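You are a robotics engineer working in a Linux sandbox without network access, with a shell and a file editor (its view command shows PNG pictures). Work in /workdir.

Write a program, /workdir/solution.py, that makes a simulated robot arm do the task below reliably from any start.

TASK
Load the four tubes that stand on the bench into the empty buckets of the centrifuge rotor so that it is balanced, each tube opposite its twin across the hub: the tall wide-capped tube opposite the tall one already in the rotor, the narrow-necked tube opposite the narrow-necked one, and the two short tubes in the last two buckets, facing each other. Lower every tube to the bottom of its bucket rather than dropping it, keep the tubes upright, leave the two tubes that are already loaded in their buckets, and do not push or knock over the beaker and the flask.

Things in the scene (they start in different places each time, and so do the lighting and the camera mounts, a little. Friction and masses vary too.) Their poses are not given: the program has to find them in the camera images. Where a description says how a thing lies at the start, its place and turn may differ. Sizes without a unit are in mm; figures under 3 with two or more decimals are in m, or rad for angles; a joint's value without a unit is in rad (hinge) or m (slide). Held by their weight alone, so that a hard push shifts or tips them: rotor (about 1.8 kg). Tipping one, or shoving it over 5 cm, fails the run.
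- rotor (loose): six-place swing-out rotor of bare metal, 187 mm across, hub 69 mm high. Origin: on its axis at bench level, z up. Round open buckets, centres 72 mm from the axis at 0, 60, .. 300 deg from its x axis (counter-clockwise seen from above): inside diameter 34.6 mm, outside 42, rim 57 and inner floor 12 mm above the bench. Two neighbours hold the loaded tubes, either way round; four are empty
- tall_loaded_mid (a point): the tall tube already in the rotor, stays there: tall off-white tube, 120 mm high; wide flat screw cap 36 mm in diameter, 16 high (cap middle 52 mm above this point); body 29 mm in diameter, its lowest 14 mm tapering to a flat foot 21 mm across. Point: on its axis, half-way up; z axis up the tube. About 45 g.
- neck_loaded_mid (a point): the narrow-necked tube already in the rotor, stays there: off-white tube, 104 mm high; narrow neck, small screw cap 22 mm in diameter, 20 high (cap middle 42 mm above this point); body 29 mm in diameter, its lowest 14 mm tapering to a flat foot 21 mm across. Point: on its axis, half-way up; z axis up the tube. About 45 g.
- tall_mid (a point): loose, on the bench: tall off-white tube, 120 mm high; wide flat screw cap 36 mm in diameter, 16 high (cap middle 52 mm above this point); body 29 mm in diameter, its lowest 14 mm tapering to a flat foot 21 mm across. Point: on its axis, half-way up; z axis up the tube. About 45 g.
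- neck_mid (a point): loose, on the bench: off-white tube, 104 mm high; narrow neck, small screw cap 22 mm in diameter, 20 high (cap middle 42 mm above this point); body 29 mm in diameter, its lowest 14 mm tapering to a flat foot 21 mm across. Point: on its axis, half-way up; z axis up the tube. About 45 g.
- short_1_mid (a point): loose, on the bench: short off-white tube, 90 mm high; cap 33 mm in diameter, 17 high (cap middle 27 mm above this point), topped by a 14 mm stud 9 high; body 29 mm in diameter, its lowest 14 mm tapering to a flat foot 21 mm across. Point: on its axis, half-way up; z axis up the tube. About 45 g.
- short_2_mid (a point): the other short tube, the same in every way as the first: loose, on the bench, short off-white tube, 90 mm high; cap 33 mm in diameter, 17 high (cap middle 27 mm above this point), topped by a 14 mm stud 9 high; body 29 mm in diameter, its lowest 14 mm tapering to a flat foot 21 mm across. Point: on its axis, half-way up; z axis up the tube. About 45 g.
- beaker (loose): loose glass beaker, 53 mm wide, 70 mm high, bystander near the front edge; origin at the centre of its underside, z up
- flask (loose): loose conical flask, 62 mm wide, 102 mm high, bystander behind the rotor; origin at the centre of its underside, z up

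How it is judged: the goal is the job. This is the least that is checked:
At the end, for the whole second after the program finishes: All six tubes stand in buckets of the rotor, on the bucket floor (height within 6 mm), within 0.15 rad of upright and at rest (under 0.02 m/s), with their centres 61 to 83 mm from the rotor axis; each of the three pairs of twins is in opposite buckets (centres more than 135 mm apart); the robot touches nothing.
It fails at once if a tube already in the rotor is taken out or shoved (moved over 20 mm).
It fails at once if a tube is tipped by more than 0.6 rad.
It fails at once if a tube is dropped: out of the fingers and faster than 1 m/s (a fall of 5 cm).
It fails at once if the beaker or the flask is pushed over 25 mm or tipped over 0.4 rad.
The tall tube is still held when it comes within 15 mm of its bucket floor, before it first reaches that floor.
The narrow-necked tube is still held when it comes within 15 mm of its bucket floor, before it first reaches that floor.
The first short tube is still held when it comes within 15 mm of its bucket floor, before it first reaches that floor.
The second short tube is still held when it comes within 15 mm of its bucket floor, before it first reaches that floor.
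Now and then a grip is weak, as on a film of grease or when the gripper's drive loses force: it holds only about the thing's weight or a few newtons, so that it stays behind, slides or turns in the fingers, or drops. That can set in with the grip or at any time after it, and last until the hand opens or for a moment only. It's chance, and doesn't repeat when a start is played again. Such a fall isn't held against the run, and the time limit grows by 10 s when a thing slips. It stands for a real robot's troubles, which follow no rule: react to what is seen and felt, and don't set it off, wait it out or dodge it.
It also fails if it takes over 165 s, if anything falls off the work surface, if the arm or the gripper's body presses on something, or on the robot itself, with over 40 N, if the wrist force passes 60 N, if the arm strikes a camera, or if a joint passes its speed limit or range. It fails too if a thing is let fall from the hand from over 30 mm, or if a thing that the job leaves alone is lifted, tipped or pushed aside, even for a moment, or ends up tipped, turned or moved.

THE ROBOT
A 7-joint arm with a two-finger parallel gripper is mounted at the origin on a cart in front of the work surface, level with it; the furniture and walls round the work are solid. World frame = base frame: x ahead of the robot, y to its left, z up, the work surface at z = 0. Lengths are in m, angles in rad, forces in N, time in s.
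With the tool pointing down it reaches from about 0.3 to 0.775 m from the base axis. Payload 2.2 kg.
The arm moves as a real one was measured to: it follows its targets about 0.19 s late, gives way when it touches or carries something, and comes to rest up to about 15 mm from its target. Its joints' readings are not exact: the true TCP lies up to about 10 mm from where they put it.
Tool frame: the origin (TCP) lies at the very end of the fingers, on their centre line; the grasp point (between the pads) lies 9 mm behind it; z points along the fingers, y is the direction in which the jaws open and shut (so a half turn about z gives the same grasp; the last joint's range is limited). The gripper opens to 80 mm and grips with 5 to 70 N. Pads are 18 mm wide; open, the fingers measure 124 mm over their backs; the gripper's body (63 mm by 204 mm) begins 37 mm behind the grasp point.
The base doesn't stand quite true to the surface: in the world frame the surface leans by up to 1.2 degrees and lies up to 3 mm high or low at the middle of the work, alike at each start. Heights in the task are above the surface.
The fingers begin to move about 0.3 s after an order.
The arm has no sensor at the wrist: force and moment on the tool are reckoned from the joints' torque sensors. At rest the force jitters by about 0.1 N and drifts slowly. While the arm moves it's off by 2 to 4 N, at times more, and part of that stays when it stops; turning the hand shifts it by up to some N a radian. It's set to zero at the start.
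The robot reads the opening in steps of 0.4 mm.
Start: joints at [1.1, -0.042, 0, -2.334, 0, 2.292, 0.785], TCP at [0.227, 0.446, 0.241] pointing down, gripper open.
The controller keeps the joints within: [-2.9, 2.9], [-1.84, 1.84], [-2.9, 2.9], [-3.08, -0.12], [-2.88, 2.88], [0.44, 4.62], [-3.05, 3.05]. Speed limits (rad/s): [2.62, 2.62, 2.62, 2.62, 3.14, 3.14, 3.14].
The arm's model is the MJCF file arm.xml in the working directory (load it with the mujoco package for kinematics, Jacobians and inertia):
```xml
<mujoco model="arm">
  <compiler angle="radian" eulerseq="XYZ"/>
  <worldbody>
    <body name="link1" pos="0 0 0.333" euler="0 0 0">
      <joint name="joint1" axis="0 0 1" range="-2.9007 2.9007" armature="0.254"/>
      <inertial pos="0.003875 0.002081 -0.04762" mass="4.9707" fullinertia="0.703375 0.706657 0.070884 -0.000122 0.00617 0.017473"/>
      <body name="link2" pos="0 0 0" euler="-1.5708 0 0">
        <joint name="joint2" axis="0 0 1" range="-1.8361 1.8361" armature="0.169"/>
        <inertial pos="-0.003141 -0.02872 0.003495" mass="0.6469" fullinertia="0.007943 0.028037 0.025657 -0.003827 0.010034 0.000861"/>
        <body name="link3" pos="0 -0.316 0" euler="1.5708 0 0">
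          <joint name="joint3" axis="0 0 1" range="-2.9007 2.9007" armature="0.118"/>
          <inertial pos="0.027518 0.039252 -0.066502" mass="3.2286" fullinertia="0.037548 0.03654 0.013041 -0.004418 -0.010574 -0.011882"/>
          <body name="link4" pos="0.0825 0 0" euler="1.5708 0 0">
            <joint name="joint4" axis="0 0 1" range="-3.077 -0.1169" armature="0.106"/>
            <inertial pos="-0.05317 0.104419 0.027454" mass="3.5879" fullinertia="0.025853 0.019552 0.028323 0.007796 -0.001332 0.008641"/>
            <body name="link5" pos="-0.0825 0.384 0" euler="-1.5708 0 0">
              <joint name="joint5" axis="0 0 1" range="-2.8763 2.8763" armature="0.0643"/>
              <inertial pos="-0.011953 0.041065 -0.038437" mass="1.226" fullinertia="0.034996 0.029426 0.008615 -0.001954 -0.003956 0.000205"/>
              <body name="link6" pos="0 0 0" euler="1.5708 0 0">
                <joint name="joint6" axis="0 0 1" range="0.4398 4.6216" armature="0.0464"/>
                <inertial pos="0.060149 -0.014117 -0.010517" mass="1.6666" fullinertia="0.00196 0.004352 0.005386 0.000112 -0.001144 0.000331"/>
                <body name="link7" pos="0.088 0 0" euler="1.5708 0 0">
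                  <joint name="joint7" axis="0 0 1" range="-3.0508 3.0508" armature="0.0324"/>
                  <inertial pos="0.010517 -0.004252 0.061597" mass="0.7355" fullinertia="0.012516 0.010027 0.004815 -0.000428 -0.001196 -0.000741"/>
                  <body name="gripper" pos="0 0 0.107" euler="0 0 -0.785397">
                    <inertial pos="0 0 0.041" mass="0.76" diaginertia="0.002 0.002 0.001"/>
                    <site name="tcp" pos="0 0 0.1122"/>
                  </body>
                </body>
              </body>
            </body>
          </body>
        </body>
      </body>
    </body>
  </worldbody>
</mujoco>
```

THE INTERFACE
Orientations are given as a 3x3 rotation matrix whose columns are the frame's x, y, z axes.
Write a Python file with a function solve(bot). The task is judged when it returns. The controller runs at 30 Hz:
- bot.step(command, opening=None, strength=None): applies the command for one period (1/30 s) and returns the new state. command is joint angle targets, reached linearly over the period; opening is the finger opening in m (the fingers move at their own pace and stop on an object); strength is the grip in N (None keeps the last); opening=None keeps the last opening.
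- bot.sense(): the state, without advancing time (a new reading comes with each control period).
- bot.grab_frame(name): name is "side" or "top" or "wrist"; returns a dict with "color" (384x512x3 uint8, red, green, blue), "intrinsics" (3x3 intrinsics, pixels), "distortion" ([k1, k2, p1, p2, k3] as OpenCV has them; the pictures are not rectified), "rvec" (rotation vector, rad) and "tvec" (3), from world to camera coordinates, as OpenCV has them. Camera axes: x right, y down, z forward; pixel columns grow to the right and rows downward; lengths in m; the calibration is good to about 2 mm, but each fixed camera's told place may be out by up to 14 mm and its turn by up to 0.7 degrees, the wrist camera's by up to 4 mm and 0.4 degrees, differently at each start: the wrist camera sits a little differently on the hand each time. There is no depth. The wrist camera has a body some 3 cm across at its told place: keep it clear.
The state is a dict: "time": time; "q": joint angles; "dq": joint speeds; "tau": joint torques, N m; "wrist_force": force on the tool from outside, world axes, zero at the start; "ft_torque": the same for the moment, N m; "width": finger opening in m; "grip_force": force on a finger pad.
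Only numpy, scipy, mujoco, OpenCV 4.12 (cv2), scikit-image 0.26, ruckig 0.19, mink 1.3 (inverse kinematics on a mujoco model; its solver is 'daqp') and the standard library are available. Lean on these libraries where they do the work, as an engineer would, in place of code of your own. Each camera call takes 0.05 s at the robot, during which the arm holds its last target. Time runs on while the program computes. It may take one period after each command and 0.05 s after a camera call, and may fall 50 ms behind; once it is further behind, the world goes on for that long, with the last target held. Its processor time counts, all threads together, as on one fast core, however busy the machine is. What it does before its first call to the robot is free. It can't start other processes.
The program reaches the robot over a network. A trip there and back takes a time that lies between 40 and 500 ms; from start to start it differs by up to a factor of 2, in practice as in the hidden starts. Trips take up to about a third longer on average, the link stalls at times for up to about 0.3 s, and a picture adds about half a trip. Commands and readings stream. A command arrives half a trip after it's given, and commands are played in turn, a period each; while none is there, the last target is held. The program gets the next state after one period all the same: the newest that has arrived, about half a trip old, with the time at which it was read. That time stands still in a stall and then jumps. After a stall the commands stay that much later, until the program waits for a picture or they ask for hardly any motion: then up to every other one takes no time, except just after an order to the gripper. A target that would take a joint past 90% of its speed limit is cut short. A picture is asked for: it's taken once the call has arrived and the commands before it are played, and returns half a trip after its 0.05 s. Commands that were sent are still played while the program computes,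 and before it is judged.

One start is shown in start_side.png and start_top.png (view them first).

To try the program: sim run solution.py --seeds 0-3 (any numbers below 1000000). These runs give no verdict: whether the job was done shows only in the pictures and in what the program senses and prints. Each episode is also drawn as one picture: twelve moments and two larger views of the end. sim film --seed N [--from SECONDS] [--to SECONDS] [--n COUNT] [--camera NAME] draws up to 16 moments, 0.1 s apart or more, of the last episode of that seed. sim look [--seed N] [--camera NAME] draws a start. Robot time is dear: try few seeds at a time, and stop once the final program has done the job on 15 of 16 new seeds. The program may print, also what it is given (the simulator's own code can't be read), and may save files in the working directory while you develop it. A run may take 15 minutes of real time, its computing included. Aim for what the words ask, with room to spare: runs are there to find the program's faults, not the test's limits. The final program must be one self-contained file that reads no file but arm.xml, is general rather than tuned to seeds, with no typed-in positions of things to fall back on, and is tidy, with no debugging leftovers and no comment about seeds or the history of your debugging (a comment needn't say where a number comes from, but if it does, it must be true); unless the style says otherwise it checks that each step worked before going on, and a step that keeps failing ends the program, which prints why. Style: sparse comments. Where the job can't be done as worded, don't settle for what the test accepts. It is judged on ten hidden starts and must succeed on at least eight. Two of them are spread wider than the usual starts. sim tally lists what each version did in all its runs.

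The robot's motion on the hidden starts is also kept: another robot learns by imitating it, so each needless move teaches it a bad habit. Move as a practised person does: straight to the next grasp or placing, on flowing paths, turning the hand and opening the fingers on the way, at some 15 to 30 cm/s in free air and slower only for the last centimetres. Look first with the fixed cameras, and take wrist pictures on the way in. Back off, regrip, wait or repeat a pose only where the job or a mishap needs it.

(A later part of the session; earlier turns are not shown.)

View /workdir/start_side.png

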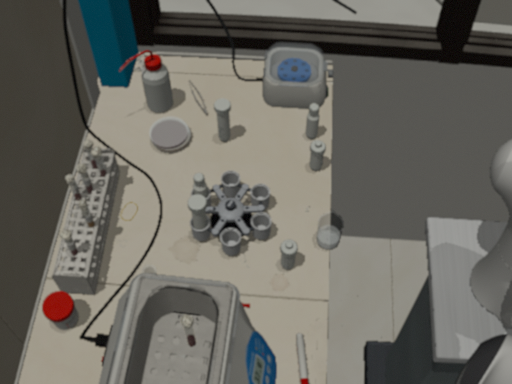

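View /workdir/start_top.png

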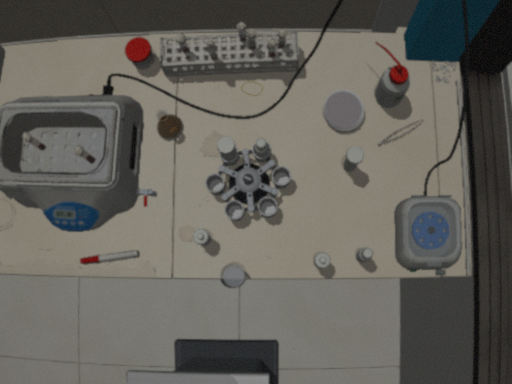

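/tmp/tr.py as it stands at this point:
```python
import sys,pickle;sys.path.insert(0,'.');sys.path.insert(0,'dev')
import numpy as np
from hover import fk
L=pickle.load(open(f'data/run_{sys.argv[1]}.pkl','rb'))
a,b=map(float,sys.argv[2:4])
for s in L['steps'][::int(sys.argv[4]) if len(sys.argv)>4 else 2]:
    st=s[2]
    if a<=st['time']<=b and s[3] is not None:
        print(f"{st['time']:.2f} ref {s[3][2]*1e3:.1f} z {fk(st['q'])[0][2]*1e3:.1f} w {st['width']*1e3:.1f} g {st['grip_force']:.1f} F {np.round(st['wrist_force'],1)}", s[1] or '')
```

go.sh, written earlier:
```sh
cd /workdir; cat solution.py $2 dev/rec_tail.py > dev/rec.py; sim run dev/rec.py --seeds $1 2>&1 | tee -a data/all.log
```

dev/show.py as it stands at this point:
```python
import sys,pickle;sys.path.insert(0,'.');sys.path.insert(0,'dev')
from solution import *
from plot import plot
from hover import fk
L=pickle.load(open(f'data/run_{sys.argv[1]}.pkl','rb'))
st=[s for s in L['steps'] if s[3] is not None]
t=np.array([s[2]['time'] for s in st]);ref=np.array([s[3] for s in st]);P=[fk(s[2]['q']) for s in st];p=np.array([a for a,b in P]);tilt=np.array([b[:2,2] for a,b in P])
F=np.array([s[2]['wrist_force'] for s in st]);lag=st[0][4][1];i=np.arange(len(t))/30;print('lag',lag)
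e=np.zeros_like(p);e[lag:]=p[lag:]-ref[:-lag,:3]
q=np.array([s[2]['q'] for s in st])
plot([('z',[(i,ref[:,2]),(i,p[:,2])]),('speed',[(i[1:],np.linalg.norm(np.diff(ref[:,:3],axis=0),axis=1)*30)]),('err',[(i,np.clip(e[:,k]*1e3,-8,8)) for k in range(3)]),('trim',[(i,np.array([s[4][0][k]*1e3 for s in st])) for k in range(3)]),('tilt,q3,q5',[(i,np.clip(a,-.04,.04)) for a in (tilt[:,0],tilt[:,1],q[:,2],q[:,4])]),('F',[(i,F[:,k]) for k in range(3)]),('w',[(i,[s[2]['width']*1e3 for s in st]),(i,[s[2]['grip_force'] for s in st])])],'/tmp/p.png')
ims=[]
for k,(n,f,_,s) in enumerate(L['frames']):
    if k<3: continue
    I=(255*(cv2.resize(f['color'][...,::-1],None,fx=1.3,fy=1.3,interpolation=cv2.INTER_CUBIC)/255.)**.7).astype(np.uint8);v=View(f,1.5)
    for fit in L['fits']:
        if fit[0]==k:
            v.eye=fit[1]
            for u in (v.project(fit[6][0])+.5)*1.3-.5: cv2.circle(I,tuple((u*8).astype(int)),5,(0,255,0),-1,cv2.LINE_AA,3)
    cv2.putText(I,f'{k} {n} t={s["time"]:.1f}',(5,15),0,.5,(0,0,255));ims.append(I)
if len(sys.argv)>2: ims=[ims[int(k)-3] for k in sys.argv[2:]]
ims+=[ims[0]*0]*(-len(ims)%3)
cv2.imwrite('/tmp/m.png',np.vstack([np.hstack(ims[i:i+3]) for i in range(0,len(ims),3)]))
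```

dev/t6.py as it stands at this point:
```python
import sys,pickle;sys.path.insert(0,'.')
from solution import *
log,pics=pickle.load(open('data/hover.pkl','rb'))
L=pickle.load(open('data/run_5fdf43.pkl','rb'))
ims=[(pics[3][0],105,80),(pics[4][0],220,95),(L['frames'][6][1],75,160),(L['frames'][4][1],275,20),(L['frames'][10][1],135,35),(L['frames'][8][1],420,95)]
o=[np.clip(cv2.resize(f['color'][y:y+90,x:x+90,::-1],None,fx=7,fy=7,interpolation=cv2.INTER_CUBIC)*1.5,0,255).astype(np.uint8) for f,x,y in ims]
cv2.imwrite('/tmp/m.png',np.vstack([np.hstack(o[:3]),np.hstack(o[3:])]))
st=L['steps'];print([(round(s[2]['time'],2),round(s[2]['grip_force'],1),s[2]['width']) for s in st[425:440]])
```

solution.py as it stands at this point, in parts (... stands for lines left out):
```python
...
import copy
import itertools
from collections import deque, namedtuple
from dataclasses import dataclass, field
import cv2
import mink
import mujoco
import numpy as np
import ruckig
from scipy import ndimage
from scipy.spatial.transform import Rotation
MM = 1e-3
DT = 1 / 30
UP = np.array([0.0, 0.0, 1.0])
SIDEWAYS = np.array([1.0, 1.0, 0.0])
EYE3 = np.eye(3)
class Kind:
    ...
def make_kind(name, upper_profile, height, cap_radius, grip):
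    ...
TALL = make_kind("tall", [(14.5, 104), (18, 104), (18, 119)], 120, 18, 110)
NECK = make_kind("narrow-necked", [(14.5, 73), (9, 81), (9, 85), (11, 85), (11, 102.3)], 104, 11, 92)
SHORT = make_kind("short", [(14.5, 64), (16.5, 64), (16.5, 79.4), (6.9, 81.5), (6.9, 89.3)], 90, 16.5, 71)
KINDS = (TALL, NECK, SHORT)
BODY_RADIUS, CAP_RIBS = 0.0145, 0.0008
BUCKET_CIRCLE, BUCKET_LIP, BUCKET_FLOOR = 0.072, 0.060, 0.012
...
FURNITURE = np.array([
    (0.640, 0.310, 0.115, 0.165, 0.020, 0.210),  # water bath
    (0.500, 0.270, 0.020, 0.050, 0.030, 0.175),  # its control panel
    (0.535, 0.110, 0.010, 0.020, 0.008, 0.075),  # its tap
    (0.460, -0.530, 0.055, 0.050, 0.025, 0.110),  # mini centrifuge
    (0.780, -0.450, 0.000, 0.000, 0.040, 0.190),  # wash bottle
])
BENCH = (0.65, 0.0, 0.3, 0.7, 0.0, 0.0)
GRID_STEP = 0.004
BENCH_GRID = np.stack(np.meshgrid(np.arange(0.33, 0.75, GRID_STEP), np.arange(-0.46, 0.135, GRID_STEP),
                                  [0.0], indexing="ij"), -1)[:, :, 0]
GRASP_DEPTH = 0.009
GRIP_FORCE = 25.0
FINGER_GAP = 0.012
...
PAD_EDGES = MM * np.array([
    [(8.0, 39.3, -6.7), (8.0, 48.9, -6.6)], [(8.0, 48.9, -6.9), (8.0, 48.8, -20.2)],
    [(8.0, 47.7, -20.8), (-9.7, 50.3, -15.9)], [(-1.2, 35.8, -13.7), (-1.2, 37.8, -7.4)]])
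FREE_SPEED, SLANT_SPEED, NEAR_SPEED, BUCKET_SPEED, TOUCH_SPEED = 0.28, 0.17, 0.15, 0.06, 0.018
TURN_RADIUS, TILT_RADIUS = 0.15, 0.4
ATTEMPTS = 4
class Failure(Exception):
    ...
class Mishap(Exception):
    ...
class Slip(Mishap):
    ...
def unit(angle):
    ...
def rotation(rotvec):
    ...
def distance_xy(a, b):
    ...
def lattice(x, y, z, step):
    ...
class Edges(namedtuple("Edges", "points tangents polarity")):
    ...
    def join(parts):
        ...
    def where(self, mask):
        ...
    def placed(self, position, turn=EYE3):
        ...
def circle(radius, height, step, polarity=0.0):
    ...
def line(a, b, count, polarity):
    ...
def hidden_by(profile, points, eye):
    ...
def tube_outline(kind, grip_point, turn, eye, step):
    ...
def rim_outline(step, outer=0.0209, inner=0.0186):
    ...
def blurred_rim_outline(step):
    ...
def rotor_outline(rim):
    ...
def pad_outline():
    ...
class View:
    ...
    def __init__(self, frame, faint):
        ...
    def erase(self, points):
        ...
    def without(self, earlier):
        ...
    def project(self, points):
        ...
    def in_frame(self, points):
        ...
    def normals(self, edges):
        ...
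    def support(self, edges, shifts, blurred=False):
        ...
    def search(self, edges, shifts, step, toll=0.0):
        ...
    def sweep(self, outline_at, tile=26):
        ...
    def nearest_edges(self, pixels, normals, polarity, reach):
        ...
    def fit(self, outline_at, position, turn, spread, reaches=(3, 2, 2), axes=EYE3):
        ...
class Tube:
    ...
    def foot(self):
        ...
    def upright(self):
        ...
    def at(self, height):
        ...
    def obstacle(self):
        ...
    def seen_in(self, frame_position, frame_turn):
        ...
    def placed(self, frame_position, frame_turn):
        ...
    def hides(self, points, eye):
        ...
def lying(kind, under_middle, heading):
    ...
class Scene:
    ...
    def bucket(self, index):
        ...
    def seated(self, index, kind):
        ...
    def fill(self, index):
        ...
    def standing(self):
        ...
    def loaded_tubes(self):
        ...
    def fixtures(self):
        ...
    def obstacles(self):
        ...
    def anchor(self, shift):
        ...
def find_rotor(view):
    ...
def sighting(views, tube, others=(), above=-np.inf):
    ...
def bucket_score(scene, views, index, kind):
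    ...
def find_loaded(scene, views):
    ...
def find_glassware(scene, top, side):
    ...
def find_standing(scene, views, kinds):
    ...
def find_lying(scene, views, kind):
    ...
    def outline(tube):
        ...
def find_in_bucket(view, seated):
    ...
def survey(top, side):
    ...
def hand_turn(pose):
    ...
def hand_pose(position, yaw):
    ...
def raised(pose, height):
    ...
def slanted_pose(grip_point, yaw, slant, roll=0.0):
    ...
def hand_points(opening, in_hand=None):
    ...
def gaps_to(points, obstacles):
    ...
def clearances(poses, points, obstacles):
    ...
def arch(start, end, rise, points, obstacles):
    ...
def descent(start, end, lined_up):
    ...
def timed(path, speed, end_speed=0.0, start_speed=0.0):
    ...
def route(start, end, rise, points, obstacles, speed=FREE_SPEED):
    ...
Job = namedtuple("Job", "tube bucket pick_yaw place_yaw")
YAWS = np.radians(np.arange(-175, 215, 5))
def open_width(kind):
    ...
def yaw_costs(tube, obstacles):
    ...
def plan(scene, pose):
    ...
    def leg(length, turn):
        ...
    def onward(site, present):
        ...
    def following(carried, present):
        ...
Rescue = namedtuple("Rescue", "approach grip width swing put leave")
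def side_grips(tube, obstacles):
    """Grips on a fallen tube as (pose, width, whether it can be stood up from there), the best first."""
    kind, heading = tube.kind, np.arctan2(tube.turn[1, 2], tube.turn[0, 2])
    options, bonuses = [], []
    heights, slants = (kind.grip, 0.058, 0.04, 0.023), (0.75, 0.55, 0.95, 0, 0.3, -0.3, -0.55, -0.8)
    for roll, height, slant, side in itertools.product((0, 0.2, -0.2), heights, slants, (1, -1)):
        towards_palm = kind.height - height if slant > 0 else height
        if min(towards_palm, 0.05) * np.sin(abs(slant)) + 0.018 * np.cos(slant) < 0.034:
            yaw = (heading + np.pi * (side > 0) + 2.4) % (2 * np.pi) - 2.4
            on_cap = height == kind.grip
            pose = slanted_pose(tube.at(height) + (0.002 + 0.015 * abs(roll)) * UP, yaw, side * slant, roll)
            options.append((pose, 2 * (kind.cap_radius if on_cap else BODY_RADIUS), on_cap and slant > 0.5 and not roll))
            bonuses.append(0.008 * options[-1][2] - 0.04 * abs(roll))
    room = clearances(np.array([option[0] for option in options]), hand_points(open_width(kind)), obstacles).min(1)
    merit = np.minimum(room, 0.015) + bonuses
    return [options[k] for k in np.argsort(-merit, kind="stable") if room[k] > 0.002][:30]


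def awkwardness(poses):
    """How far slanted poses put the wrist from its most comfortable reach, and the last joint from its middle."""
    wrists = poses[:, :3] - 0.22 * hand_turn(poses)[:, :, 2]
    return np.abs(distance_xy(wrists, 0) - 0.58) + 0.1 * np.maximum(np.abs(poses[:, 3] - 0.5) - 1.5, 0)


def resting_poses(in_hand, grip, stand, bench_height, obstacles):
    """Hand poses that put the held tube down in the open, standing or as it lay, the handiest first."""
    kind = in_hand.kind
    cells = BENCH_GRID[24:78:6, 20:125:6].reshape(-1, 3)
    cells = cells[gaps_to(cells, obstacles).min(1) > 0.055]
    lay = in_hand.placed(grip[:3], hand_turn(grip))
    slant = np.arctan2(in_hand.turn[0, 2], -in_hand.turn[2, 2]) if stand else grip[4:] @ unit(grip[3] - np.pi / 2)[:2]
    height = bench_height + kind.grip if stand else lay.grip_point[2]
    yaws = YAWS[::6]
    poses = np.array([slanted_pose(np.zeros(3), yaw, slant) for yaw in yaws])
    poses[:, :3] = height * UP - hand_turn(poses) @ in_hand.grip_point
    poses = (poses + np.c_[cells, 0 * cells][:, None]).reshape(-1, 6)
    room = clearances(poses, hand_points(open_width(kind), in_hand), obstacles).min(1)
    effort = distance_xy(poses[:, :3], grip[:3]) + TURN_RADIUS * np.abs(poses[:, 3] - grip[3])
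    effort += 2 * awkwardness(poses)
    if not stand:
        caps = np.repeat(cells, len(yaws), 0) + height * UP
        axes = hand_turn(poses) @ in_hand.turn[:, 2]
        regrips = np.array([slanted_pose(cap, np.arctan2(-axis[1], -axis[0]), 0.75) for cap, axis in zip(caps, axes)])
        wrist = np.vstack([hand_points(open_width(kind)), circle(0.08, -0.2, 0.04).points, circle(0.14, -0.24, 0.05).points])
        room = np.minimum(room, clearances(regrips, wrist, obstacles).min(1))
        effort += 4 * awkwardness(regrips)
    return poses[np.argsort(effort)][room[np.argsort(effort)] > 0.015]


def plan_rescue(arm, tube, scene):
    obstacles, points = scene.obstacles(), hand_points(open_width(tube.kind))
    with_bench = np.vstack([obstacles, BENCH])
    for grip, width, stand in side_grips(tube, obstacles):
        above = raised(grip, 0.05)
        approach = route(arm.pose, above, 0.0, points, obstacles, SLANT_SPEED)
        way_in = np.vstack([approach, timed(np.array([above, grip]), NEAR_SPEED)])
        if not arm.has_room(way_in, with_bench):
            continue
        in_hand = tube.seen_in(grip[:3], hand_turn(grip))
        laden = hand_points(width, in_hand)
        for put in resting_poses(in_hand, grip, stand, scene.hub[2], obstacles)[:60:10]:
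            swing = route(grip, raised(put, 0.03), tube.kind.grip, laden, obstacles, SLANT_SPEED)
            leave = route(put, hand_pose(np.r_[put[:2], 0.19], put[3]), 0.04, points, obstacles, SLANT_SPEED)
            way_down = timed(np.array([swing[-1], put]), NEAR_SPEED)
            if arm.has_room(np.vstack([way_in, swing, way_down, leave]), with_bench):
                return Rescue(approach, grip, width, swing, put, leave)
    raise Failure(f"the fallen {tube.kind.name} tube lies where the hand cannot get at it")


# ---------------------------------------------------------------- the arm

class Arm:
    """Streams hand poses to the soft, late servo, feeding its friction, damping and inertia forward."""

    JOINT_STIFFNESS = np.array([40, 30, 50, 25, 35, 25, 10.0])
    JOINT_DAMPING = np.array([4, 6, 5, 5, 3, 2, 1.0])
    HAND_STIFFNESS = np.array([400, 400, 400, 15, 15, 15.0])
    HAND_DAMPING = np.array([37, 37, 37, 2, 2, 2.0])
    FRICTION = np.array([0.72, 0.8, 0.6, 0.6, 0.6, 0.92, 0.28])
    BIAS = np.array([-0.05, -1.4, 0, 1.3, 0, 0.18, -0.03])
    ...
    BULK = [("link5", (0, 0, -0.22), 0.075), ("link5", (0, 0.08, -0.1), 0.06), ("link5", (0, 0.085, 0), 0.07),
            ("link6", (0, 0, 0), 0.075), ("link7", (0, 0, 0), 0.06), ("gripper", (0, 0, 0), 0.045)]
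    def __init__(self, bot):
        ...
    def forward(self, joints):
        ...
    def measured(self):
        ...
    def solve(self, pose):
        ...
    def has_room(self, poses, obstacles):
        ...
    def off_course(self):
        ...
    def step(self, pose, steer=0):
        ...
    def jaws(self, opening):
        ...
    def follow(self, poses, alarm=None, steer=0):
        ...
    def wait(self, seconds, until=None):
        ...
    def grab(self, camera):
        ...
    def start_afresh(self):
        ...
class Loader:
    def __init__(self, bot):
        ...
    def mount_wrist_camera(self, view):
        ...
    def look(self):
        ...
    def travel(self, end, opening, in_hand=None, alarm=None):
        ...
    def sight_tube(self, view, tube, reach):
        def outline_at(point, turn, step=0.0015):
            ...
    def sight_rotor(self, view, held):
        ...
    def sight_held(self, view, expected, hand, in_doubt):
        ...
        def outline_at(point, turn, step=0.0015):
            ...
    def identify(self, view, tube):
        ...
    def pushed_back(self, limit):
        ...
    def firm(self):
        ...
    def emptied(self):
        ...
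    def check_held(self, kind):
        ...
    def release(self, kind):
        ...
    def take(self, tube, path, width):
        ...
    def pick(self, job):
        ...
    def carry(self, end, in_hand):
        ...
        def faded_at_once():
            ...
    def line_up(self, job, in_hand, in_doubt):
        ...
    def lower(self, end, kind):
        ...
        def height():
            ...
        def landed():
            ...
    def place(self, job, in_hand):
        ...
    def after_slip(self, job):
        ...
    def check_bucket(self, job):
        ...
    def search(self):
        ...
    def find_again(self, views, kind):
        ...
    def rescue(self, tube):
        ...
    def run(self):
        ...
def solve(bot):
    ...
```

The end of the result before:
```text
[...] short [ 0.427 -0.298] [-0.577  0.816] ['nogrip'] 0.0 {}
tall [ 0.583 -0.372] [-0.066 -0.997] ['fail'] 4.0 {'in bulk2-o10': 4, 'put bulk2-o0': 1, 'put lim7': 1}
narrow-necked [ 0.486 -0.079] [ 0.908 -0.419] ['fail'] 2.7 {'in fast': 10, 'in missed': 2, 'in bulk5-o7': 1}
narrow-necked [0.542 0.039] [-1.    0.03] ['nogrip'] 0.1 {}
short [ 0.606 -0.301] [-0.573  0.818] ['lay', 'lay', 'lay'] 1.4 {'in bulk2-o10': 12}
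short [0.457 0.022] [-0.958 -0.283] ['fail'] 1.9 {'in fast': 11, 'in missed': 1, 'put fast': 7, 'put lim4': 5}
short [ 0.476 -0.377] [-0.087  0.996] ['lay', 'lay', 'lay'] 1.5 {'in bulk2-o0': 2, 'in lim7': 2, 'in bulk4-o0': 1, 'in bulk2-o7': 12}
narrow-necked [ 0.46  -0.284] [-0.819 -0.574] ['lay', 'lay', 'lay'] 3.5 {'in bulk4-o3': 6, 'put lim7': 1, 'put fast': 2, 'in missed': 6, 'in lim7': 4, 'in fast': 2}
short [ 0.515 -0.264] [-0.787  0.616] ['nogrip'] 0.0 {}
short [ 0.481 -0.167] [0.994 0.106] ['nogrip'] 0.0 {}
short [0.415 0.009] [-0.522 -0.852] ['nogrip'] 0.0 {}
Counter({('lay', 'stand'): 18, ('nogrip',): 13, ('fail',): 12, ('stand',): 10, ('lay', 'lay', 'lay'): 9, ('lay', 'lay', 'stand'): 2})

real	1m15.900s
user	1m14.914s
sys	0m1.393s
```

```bash
cd /workdir && python - <<'EOF'
s = open('solution.py').read()
a=s.index('def resting_poses'); b=s.index('# ---------------------------------------------------------------- the arm')
s=s[:a]+'''def standing_grip(tube):
    heading = np.arctan2(-tube.turn[1, 2], -tube.turn[0, 2])
    return slanted_pose(tube.grip_point, (heading + 2.4) % (2 * np.pi) - 2.4, 0.75)


def resting_poses(in_hand, grip, stand, bench_height, obstacles):
    """Hand poses that put the held tube down in the open, standing or as it lay, the handiest first."""
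    kind = in_hand.kind
    cells = BENCH_GRID[18:78:6, 14:131:6].reshape(-1, 3)
    cells = cells[gaps_to(cells, obstacles).min(1) > 0.055]
    lay = in_hand.placed(grip[:3], hand_turn(grip))
    slant = np.arctan2(in_hand.turn[0, 2], -in_hand.turn[2, 2]) if stand else grip[4:] @ unit(grip[3] - np.pi / 2)[:2]
    height = bench_height + kind.grip if stand else lay.grip_point[2]
    poses = np.array([slanted_pose(np.zeros(3), yaw, slant) for yaw in YAWS[::6]])
    poses[:, :3] = height * UP - hand_turn(poses) @ in_hand.grip_point
    regrips = np.array([standing_grip(in_hand.placed(pose[:3], hand_turn(pose))) for pose in poses])
    poses, regrips = ((a + np.c_[cells, 0 * cells][:, None]).reshape(-1, 6) for a in (poses, regrips))
    room = clearances(poses, hand_points(open_width(kind), in_hand), obstacles).min(1)
    effort = distance_xy(poses[:, :3], grip[:3]) + TURN_RADIUS * np.abs(poses[:, 3] - grip[3])
    effort += 2 * awkwardness(poses)
    if not stand:
        wrist = np.vstack([hand_points(open_width(kind)), circle(0.08, -0.2, 0.04).points])
        room = np.minimum(room, clearances(regrips, wrist, obstacles).min(1))
        effort += 4 * awkwardness(regrips)
    return poses[np.argsort(effort)][room[np.argsort(effort)] > 0.015]


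def plan_rescue(arm, tube, scene):
    obstacles, points = scene.obstacles(), hand_points(open_width(tube.kind))
    with_bench = np.vstack([obstacles, BENCH])

    def feasible(*stops):
        legs = [timed(np.array(leg), SLANT_SPEED) for leg in itertools.pairwise(stops)]
        return arm.has_room(np.vstack(legs), with_bench)

    for grip, width, stand in side_grips(tube, obstacles):
        above = raised(grip, 0.05)
        approach = route(arm.pose, above, 0.0, points, obstacles, SLANT_SPEED)
        way_in = np.vstack([approach, timed(np.array([above, grip]), NEAR_SPEED)])
        if not arm.has_room(way_in, with_bench):
            continue
        in_hand = tube.seen_in(grip[:3], hand_turn(grip))
        laden = hand_points(width, in_hand)
        for put in resting_poses(in_hand, grip, stand, scene.hub[2], obstacles)[:160:8]:
            clear = hand_pose(np.r_[put[:2], 0.19], put[3])
            last = put if stand else standing_grip(in_hand.placed(put[:3], hand_turn(put)))
            if not feasible(arm.pose, raised(last, 0.17), last):
                continue
            swing = route(grip, raised(put, 0.03), tube.kind.grip, laden, obstacles, SLANT_SPEED)
            leave = route(put, clear, 0.04, points, obstacles, SLANT_SPEED)
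            way_down = timed(np.array([swing[-1], put]), NEAR_SPEED)
            if arm.has_room(np.vstack([way_in, swing, way_down, leave]), with_bench):
                return Rescue(approach, grip, width, swing, put, leave)
    raise Failure(f"the fallen {tube.kind.name} tube lies where the hand cannot get at it")


'''+s[b:]
open('solution.py','w').write(s)
EOF
sed -i "s/why\[('in '.*\]+=1/why[r]+=1/" dev/t13.py; python --version; time python dev/t13.py all
```

```text
Python 3.13.15
[ 0.37  -0.078  0.     0.     0.032  0.072] [ 0.454 -0.023  0.017] [ 0.364 -0.023  0.02 ]
short [ 0.426 -0.356] [0. 0.] ['lay', 'stand'] 0.7 {'bulk2-o10': 1, 'missed': 1}
[ 0.369 -0.064  0.     0.     0.032  0.072] [ 0.417 -0.055  0.02 ] [ 0.391 -0.156  0.02 ]
narrow-necked [ 0.45  -0.332] [ 0. -0.] ['lay', 'stand'] 0.9 {'missed': 11, 'fast': 1}
narrow-necked [0.45  0.025] [-0.947 -0.321] ['fail'] 0.4 {'fast': 7, 'lim7': 2, 'missed': 1, 'lim4': 2}
short [ 0.455 -0.204] [ 0.999 -0.001] ['fail'] 0.5 {'missed': 2, 'fast': 8, 'lim7': 2}
short [ 0.606 -0.341] [-0.997 -0.062] ['nogrip'] 0.0 {}
tall [0.461 0.083] [-0.497 -0.867] ['fail'] 1.4 {'lim7': 3, 'fast': 12, 'missed': 6, 'bulk2-o11': 2}
narrow-necked [0.474 0.071] [ 0.424 -0.906] ['fail'] 1.9 {'bulk5-o8': 1, 'bulk4-o3': 2, 'missed': 7, 'bulk2-o10': 5, 'fast': 3, 'lim7': 3}
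short [ 0.409 -0.226] [-0.357  0.933] ['fail'] 0.2 {'bulk4-o3': 2}
tall [0.511 0.032] [-0.854 -0.518] ['nogrip'] 0.1 {}
narrow-necked [0.5   0.069] [ 0.888 -0.459] ['nogrip'] 0.1 {}
tall [ 0.626 -0.084] [-0.804  0.593] ['fail'] 0.3 {'missed': 3, 'fast': 1}
narrow-necked [ 0.531 -0.379] [0.455 0.89 ] ['fail'] 3.2 {'bulk3-o14': 8, 'lim7': 6, 'bulk2-o10': 12, 'bulk2-o13': 8, 'fast': 3, 'missed': 3}
short [ 0.575 -0.279] [0.936 0.349] ['nogrip'] 0.0 {}
narrow-necked [ 0.498 -0.177] [ 0.679 -0.734] ['nogrip'] 0.1 {}
tall [ 0.592 -0.23 ] [0.691 0.722] ['fail'] 1.8 {'lim7': 5, 'missed': 4, 'fast': 1}
narrow-necked [0.534 0.039] [ 0.879 -0.477] ['nogrip'] 0.0 {}
tall [ 0.525 -0.027] [ 0.616 -0.787] ['fail'] 1.9 {'bulk2-o10': 2, 'bulk4-o0': 2, 'bulk2-o0': 4, 'missed': 4}
short [ 0.462 -0.296] [ 0.75 -0.66] ['nogrip'] 0.0 {}
short [ 0.469 -0.317] [0.994 0.105] ['fail'] 0.1 {'fast': 2, 'lim7': 2}
narrow-necked [ 0.614 -0.207] [-0.411 -0.912] ['nogrip'] 0.0 {}
short [ 0.427 -0.298] [-0.577  0.816] ['nogrip'] 0.0 {}
tall [ 0.583 -0.372] [-0.066 -0.997] ['fail'] 3.6 {'fast': 7, 'bulk2-o10': 4, 'missed': 1, 'bulk2-o0': 1}
narrow-necked [ 0.486 -0.079] [ 0.908 -0.419] ['fail'] 2.4 {'fast': 12, 'missed': 2, 'bulk5-o7': 1}
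narrow-necked [0.542 0.039] [-1.    0.03] ['nogrip'] 0.0 {}
short [0.457 0.022] [-0.958 -0.283] ['fail'] 3.7 {'fast': 18, 'missed': 17, 'bulk2-o11': 7, 'lim4': 7, 'bulk2-o7': 3}
short [ 0.515 -0.264] [-0.787  0.616] ['nogrip'] 0.1 {}
short [ 0.481 -0.167] [0.994 0.106] ['nogrip'] 0.1 {}
short [0.415 0.009] [-0.522 -0.852] ['nogrip'] 0.1 {}
Counter({('lay', 'stand'): 25, ('fail',): 13, ('nogrip',): 13, ('stand',): 10, ('lay', 'lay', 'stand'): 3})

real	1m13.240s
user	1m10.881s
sys	0m2.802s
```

```bash
cd /workdir && sed -i 's/BENCH_GRID\[18:78:6, 14:131:6\]/BENCH_GRID[24:78:6, 14:131:6]/' solution.py && python - <<'EOF'
s = open('solution.py').read()
def rep(a, b):
    global s
    assert s.count(a) == 1, (s.count(a), a)
    s = s.replace(a, b)
rep('''            options.append((pose, 2 * (kind.cap_radius if on_cap else BODY_RADIUS), on_cap and slant > 0.5 and not roll))
            bonuses.append(0.008 * options[-1][2] - 0.04 * abs(roll))
''','''            stand = on_cap and slant > 0.5 and not roll
            options.append((pose, 2 * (kind.cap_radius if on_cap else BODY_RADIUS), stand))
            bonuses.append(0.008 * stand - 0.04 * abs(roll))
''')
rep('''            clear = hand_pose(np.r_[put[:2], 0.19], put[3])
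''','')
rep('leave = route(put, clear, 0.04,','leave = route(put, hand_pose(np.r_[put[:2], 0.19], put[3]), 0.04,')
open('solution.py','w').write(s)
EOF
awk 'length>120 {print FNR": "length}' solution.py; python dev/t13.py; bash dev/go.sh 14 dev/drop.py;  bash dev/go.sh 17 dev/drop.py; sim tally | tail -2
```

```text
[ 0.37  -0.078  0.     0.     0.032  0.072] [ 0.454 -0.023  0.017] [ 0.364 -0.023  0.02 ]
short [ 0.404 -0.023] [-0.999 -0.007] ['fail'] 1.4 {'fast': 1}
[ 0.369 -0.064  0.     0.     0.032  0.072] [ 0.417 -0.055  0.02 ] [ 0.391 -0.156  0.02 ]
narrow-necked [ 0.522 -0.38 ] [ 0. -0.] ['lay', 'stand'] 1.1 {'missed': 8, 'fast': 1, 'lim7': 2, 'bulk2-o13': 1}
seed 14: ran (49.26 s, 4.71 s of it while the program computed)
  peaks (forces smoothed over 0.04 s; joint_speed as a share of its limit): {'wrist_N': 3.79, 'joint_speed': 0.37}
  printed:
    Mishap: the short tube slipped out of the fingers
    The grip is weak: gripping again
    The short tube has fallen over: picking it up
    Stopped: the fallen short tube lies where the hand cannot get at it
    WEAK 38 [(29.34, 14.0), (29.36, 12.8), (29.4, 11.9)] [(30.53, 11.7), (30.57, 11.7)]
    LOG f726c9
seed 14 drawn, picture: /workdir/pics/film_43_14.png
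1 run
seed 17: ran (93.71 s, 9.52 s of it while the program computed)
  peaks (forces smoothed over 0.04 s; joint_speed as a share of its limit): {'wrist_N': 17.75, 'joint_speed': 0.74}
  printed:
    Mishap: the narrow-necked tube slipped out of the fingers
    The narrow-necked tube has fallen over: picking it up
    The narrow-necked tube has fallen over: picking it up
    Mishap: the fallen narrow-necked tube is not under the hand
    The narrow-necked tube has fallen over: picking it up
    The narrow-necked tube has fallen over: picking it up
    Mishap: no firm grip on the narrow-necked tube
    Stopped: a fallen tube will not be stood up
    WEAK 3 [(47.53, 0.0), (71.52, 0.1), (71.54, 0.0)] [(71.52, 0.1), (71.54, 0.0)]
    LOG 1c01b1
seed 17 drawn, picture: /workdir/pics/film_44_17.png
1 run
version 14, dev/rec.py: 2 runs, on seeds 14,17; peak wrist force 18 N, highest fall 81 mm, largest shift of a thing to be left alone 0 mm
The program as it stands hasn't run.
```

View /workdir/pics/film_44_17.png

```bash
cd /workdir && python - <<'EOF'
import pickle,cv2,numpy as np,sys
sys.path.insert(0,'.')
from solution import *
np.set_printoptions(precision=3,suppress=True)
L=pickle.load(open('data/run_1c01b1.pkl','rb'));F=L['frames'];ims=[]
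for k,(n,f,_,s) in enumerate(F):
    if s['time']<40 or n=='side': continue
    I=(255*(cv2.resize(f['color'][...,::-1],None,fx=1.3,fy=1.3,interpolation=cv2.INTER_CUBIC)/255.)**.8).astype(np.uint8);v=View(f,1.5)
    fs=[x for x in L['fits'] if x[0]==k]
    if fs:
        fit=max(fs,key=lambda x:x[4][2]);v.eye=fit[1];print(k,s['time'],fit[4][0],fit[4][1][:,2],fit[4][2],'guess',fs[1][2] if len(fs)>1 else '')
        for u in (v.project(fit[6][0])+.5)*1.3-.5: cv2.circle(I,tuple((u*8).astype(int)),5,(0,255,0),-1,cv2.LINE_AA,3)
    cv2.putText(I,f'{k} {n} t={s["time"]:.1f}',(5,15),0,.5,(0,0,255));ims.append(I)
ims+=[ims[0]*0]*(-len(ims)%3)
cv2.imwrite('/tmp/m.png',np.vstack([np.hstack(ims[i:i+3]) for i in range(0,len(ims),3)]))
EOF
python /tmp/tr.py 1c01b1 45 94 12
```

View /tmp/m.png

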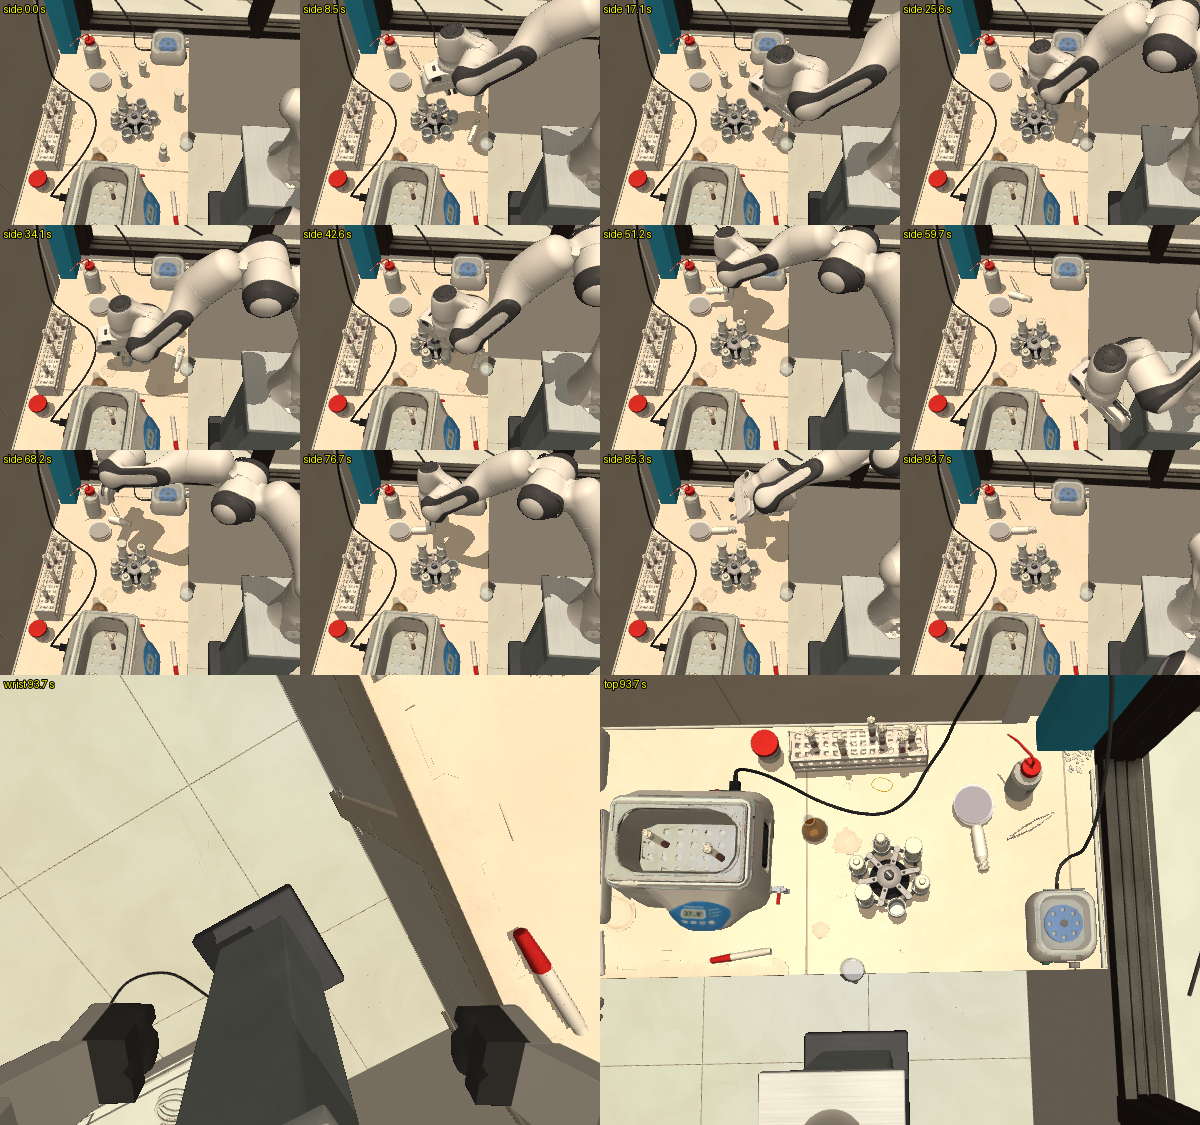

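```text
12 44.1667 [ 0.391 -0.144  0.02 ] [-0.266 -0.964  0.   ] 0.8235294117647058 guess [ 0.392 -0.145  0.02 ]
13 56.6333 [ 0.614 -0.396  0.019] [-1.     0.025  0.   ] 0.3728813559322034 guess [ 0.627 -0.398  0.019]
16 68.6583 [ 0.614 -0.389  0.019] [-0.969  0.248  0.   ] 0.8765957446808511 guess [ 0.694 -0.409  0.02 ]
17 78.675 [ 0.594 -0.36   0.019] [-0.99  -0.143 -0.   ] 0.8143459915611815 guess [ 0.594 -0.358  0.019]
45.12 ref 177.8 z 186.0 w 46.0 g 0.0 F [1.3 0.1 1.3] 
45.53 ref 130.4 z 174.8 w 46.0 g 0.0 F [1.  1.  2.3] 
45.92 ref 71.9 z 121.3 w 46.0 g 0.0 F [ 0.2 -0.5  2.1] 
46.33 ref 64.3 z 67.4 w 46.0 g 0.0 F [ 1.4 -0.2  0.3] 
46.73 ref 21.3 z 62.9 w 46.0 g 0.0 F [1.1 0.6 2.5] 
47.13 ref 15.9 z 16.8 w 46.0 g 0.0 F [-0.3  0.4  1.6] 
47.53 ref 15.9 z 15.5 w 26.1 g 0.0 F [ 0.6 -0.1  1.4] 
47.93 ref 33.3 z 15.6 w 21.4 g 24.8 F [ 0.8 -0.2  0.9] 
48.33 ref 99.9 z 40.4 w 21.4 g 24.8 F [ 0.1  1.2 -1.6] 
48.73 ref 152.7 z 113.2 w 21.4 g 24.8 F [-0.2  0.8 -1.9] 
49.12 ref 172.3 z 159.7 w 21.4 g 24.8 F [-0.2  0.7  0.3] 
49.53 ref 176.3 z 174.8 w 21.4 g 24.8 F [-0.4  1.7 -0.1] 
49.92 ref 169.1 z 176.7 w 21.4 g 24.8 F [0.6 2.2 0.7] 
50.33 ref 149.3 z 167.2 w 21.4 g 24.8 F [1.5 1.2 0.1] 
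50.73 ref 111.2 z 145.4 w 21.4 g 24.8 F [2.1 0.6 0.8] 
51.12 ref 54.8 z 103.9 w 21.4 g 24.8 F [ 2.  -0.1  1.3] 
51.53 ref 45.0 z 46.8 w 21.4 g 24.8 F [ 3.  -0.2  0.2] 
51.93 ref 30.0 z 42.9 w 21.4 g 24.8 F [ 3.  -0.4  2.2] 
52.33 ref 14.2 z 32.8 w 21.4 g 25.0 F [1.5 0.3 4.9] 
52.73 ref 11.6 z 16.7 w 21.4 g 25.0 F [ 2.2 -2.   3.4] 
53.12 ref 11.6 z 14.9 w 21.4 g 25.0 F [ 3.4 -1.3  3.3] 
53.52 ref 11.6 z 14.6 w 25.0 g 0.0 F [ 4.1 -0.1  2.5] 
53.92 ref 15.8 z 11.8 w 46.0 g 0.0 F [3.5 0.8 1.8] 
54.33 ref 54.5 z 15.2 w 46.0 g 0.0 F [2.8 0.1 0.2] 
54.73 ref 122.7 z 66.2 w 46.0 g 0.0 F [ 3.4 -0.3  0.1] 
55.13 ref 183.8 z 134.4 w 46.0 g 0.0 F [ 3.7 -0.   0.1] 
55.53 ref 190.0 z 188.9 w 46.0 g 0.0 F [ 2.3 -0.6  0.4] 
55.92 ref 186.7 z 190.4 w 46.0 g 0.0 F [ 1.  -0.8 -0.1] 
56.86 ref 186.3 z 185.2 w 46.0 g 0.0 F [ 1.7 -0.2  0.6] 
57.26 ref 206.3 z 187.6 w 46.0 g 0.0 F [ 2.8 -1.3  0.3] 
57.66 ref 218.6 z 210.9 w 78.4 g 0.0 F [ 3.1 -0.8  0.5] 
58.05 ref 225.7 z 221.2 w 79.9 g 0.0 F [ 2.3 -0.8  2.5] 
58.46 ref 230.5 z 227.9 w 79.9 g 0.0 F [ 3.  -1.5  0.6] 
58.87 ref 234.0 z 232.7 w 79.9 g 0.0 F [ 3.2 -0.5  2.2] 
59.27 ref 236.5 z 236.5 w 79.9 g 0.0 F [ 3.6 -0.2  0.4] 
59.66 ref 238.3 z 239.6 w 79.9 g 0.0 F [ 2.4 -0.9  1.4] 
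60.06 ref 239.4 z 240.4 w 79.9 g 0.0 F [ 2.  -0.1  0.7] 
60.46 ref 239.9 z 240.6 w 79.9 g 0.0 F [ 1.5 -0.8  1.5] 
64.14 ref 241.0 z 241.0 w 79.9 g 0.0 F [0.4 0.2 1.1] 
64.54 ref 240.8 z 241.2 w 79.9 g 0.0 F [1.4 0.8 1.6] 
64.94 ref 240.0 z 242.1 w 49.5 g 0.0 F [-0.3  1.7  0.9] 
65.34 ref 238.5 z 241.2 w 46.0 g 0.0 F [0.5 1.  1.3] 
65.75 ref 236.4 z 239.4 w 46.0 g 0.0 F [0.5 1.1 1.2] 
66.15 ref 233.4 z 236.0 w 46.0 g 0.0 F [0.3 1.2 0.7] 
66.55 ref 229.4 z 232.9 w 46.0 g 0.0 F [2.  1.5 1.8] 
66.95 ref 223.8 z 229.6 w 46.0 g 0.0 F [1.1 0.  0.6] 
67.33 ref 215.3 z 223.6 w 46.0 g 0.0 F [2.  0.7 2. ] 
67.75 ref 199.2 z 213.9 w 46.0 g 0.0 F [2.5 0.1 1.8] 
68.14 ref 184.7 z 184.1 w 46.0 g 0.0 F [ 3.8 -0.9 -1.1] 
69.18 ref 179.2 z 185.1 w 46.0 g 0.0 F [ 2.5 -0.6 -0.3] 
69.58 ref 123.5 z 173.3 w 46.0 g 0.0 F [ 3.6 -1.7  3. ] 
69.98 ref 65.7 z 111.0 w 46.0 g 0.0 F [ 2.8 -1.5  1.4] 
70.37 ref 58.6 z 61.4 w 46.0 g 0.0 F [ 3.3 -1.9  1.1] 
70.77 ref 14.8 z 56.3 w 46.0 g 0.0 F [ 4.5 -0.9  2.6] {'opening': 0.0, 'strength': 25.0}
71.18 ref 11.7 z 10.4 w 46.0 g 0.0 F [ 2.3 -1.   1.1] 
71.58 ref 11.7 z 12.0 w 23.8 g 0.0 F [ 2.3 -0.4 -0.2] 
71.97 ref 33.5 z 12.0 w 21.8 g 24.6 F [ 2.4  0.2 -0.4] 
72.38 ref 99.9 z 41.6 w 21.8 g 24.5 F [ 3.2 -0.4 -2.1] 
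72.78 ref 93.7 z 109.7 w 21.8 g 24.5 F [ 4.4 -0.9  1.8] 
73.17 ref 43.8 z 83.7 w 21.8 g 24.5 F [1.8 0.4 1.9] 
73.58 ref 37.8 z 39.9 w 21.8 g 24.5 F [3.1 0.6 1.5] 
73.98 ref 22.1 z 35.3 w 21.8 g 24.5 F [2.3 0.1 1.7] 
74.38 ref 7.9 z 19.1 w 21.8 g 24.5 F [ 2.9 -0.8  1.5] 
74.77 ref 7.7 z 10.9 w 21.8 g 24.7 F [-2.   1.3  6. ] 
75.17 ref 7.7 z 10.9 w 21.8 g 24.6 F [-2.1  1.2  5.9] 
75.58 ref 7.9 z 9.8 w 35.1 g 0.0 F [ 2.1 -0.   2. ] 
75.98 ref 12.8 z 8.7 w 46.0 g 0.0 F [ 2.  -0.7  1.2] 
76.38 ref 61.3 z 13.5 w 46.0 g 0.0 F [ 3.1 -1.2 -0.7] 
76.78 ref 129.1 z 72.3 w 46.0 g 0.0 F [ 2.3 -0.1 -0.2] 
77.17 ref 186.2 z 138.1 w 46.0 g 0.0 F [ 2.4 -0.6 -1.1] 
77.58 ref 190.0 z 190.3 w 46.0 g 0.0 F [ 3.  -0.7  1. ] 
77.98 ref 186.6 z 190.9 w 46.0 g 0.0 F [1.1 0.1 1. ] 
79.02 ref 185.4 z 185.4 w 46.0 g 0.0 F [ 1.6 -1.5  1.2] 
79.42 ref 183.2 z 184.9 w 46.0 g 0.0 F [1.8 0.1 1.1] 
79.82 ref 175.9 z 180.7 w 46.0 g 0.0 F [3.3 0.8 1.6] 
80.22 ref 162.3 z 171.1 w 46.0 g 0.0 F [ 3.1 -0.5  2.1] 
80.62 ref 137.8 z 156.6 w 46.0 g 0.0 F [ 3.9 -0.5  2.9] 
81.02 ref 91.3 z 128.1 w 46.0 g 0.0 F [ 3.4 -0.1  3.9] 
81.42 ref 64.4 z 77.2 w 46.0 g 0.0 F [ 2.9 -0.3  3.2] 
81.82 ref 39.4 z 64.2 w 46.0 g 0.0 F [1.5 0.2 3.6] 
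82.22 ref 14.4 z 45.1 w 46.0 g 0.0 F [-0.2  4.3 22.1] 
82.62 ref 14.4 z 43.8 w 42.5 g 0.0 F [ 3.2  4.4 18.8] 
83.02 ref 14.4 z 43.7 w 3.9 g 0.0 F [ 3.1  4.4 18.4] 
83.42 ref 14.4 z 43.7 w 0.4 g 0.0 F [ 3.1  4.3 18.4] 
83.83 ref 14.4 z 43.7 w 0.4 g 0.0 F [ 3.2  4.2 18.4] 
84.22 ref 14.4 z 43.7 w 3.9 g 0.0 F [ 3.3  4.3 18.5] 
84.62 ref 44.9 z 43.7 w 43.3 g 0.0 F [ 3.3  4.4 18.5] 
85.03 ref 140.7 z 61.6 w 65.9 g 0.0 F [ 3.1  0.2 -0.5] 
85.42 ref 179.0 z 157.0 w 79.9 g 0.0 F [ 3.8 -0.3  3.1] 
85.82 ref 199.2 z 187.2 w 79.9 g 0.0 F [ 3.6 -0.3  1.5] 
86.22 ref 212.7 z 203.2 w 79.9 g 0.0 F [ 2.7 -1.5  1.6] 
86.62 ref 222.3 z 206.8 w 79.9 g 0.0 F [ 3.1 -1.4  0.6] 
87.03 ref 229.3 z 218.9 w 79.9 g 0.0 F [3.4 0.2 1.4] 
87.42 ref 234.4 z 226.5 w 79.9 g 0.0 F [ 3.2 -1.3  1.4] 
87.82 ref 237.8 z 232.9 w 79.9 g 0.0 F [ 2.  -0.9  1. ] 
88.22 ref 239.6 z 231.5 w 79.9 g 0.0 F [ 2.7 -0.6  2.7] 
88.62 ref 239.9 z 165.4 w 79.9 g 0.0 F [ 0.2 -0.6 -2. ]
```

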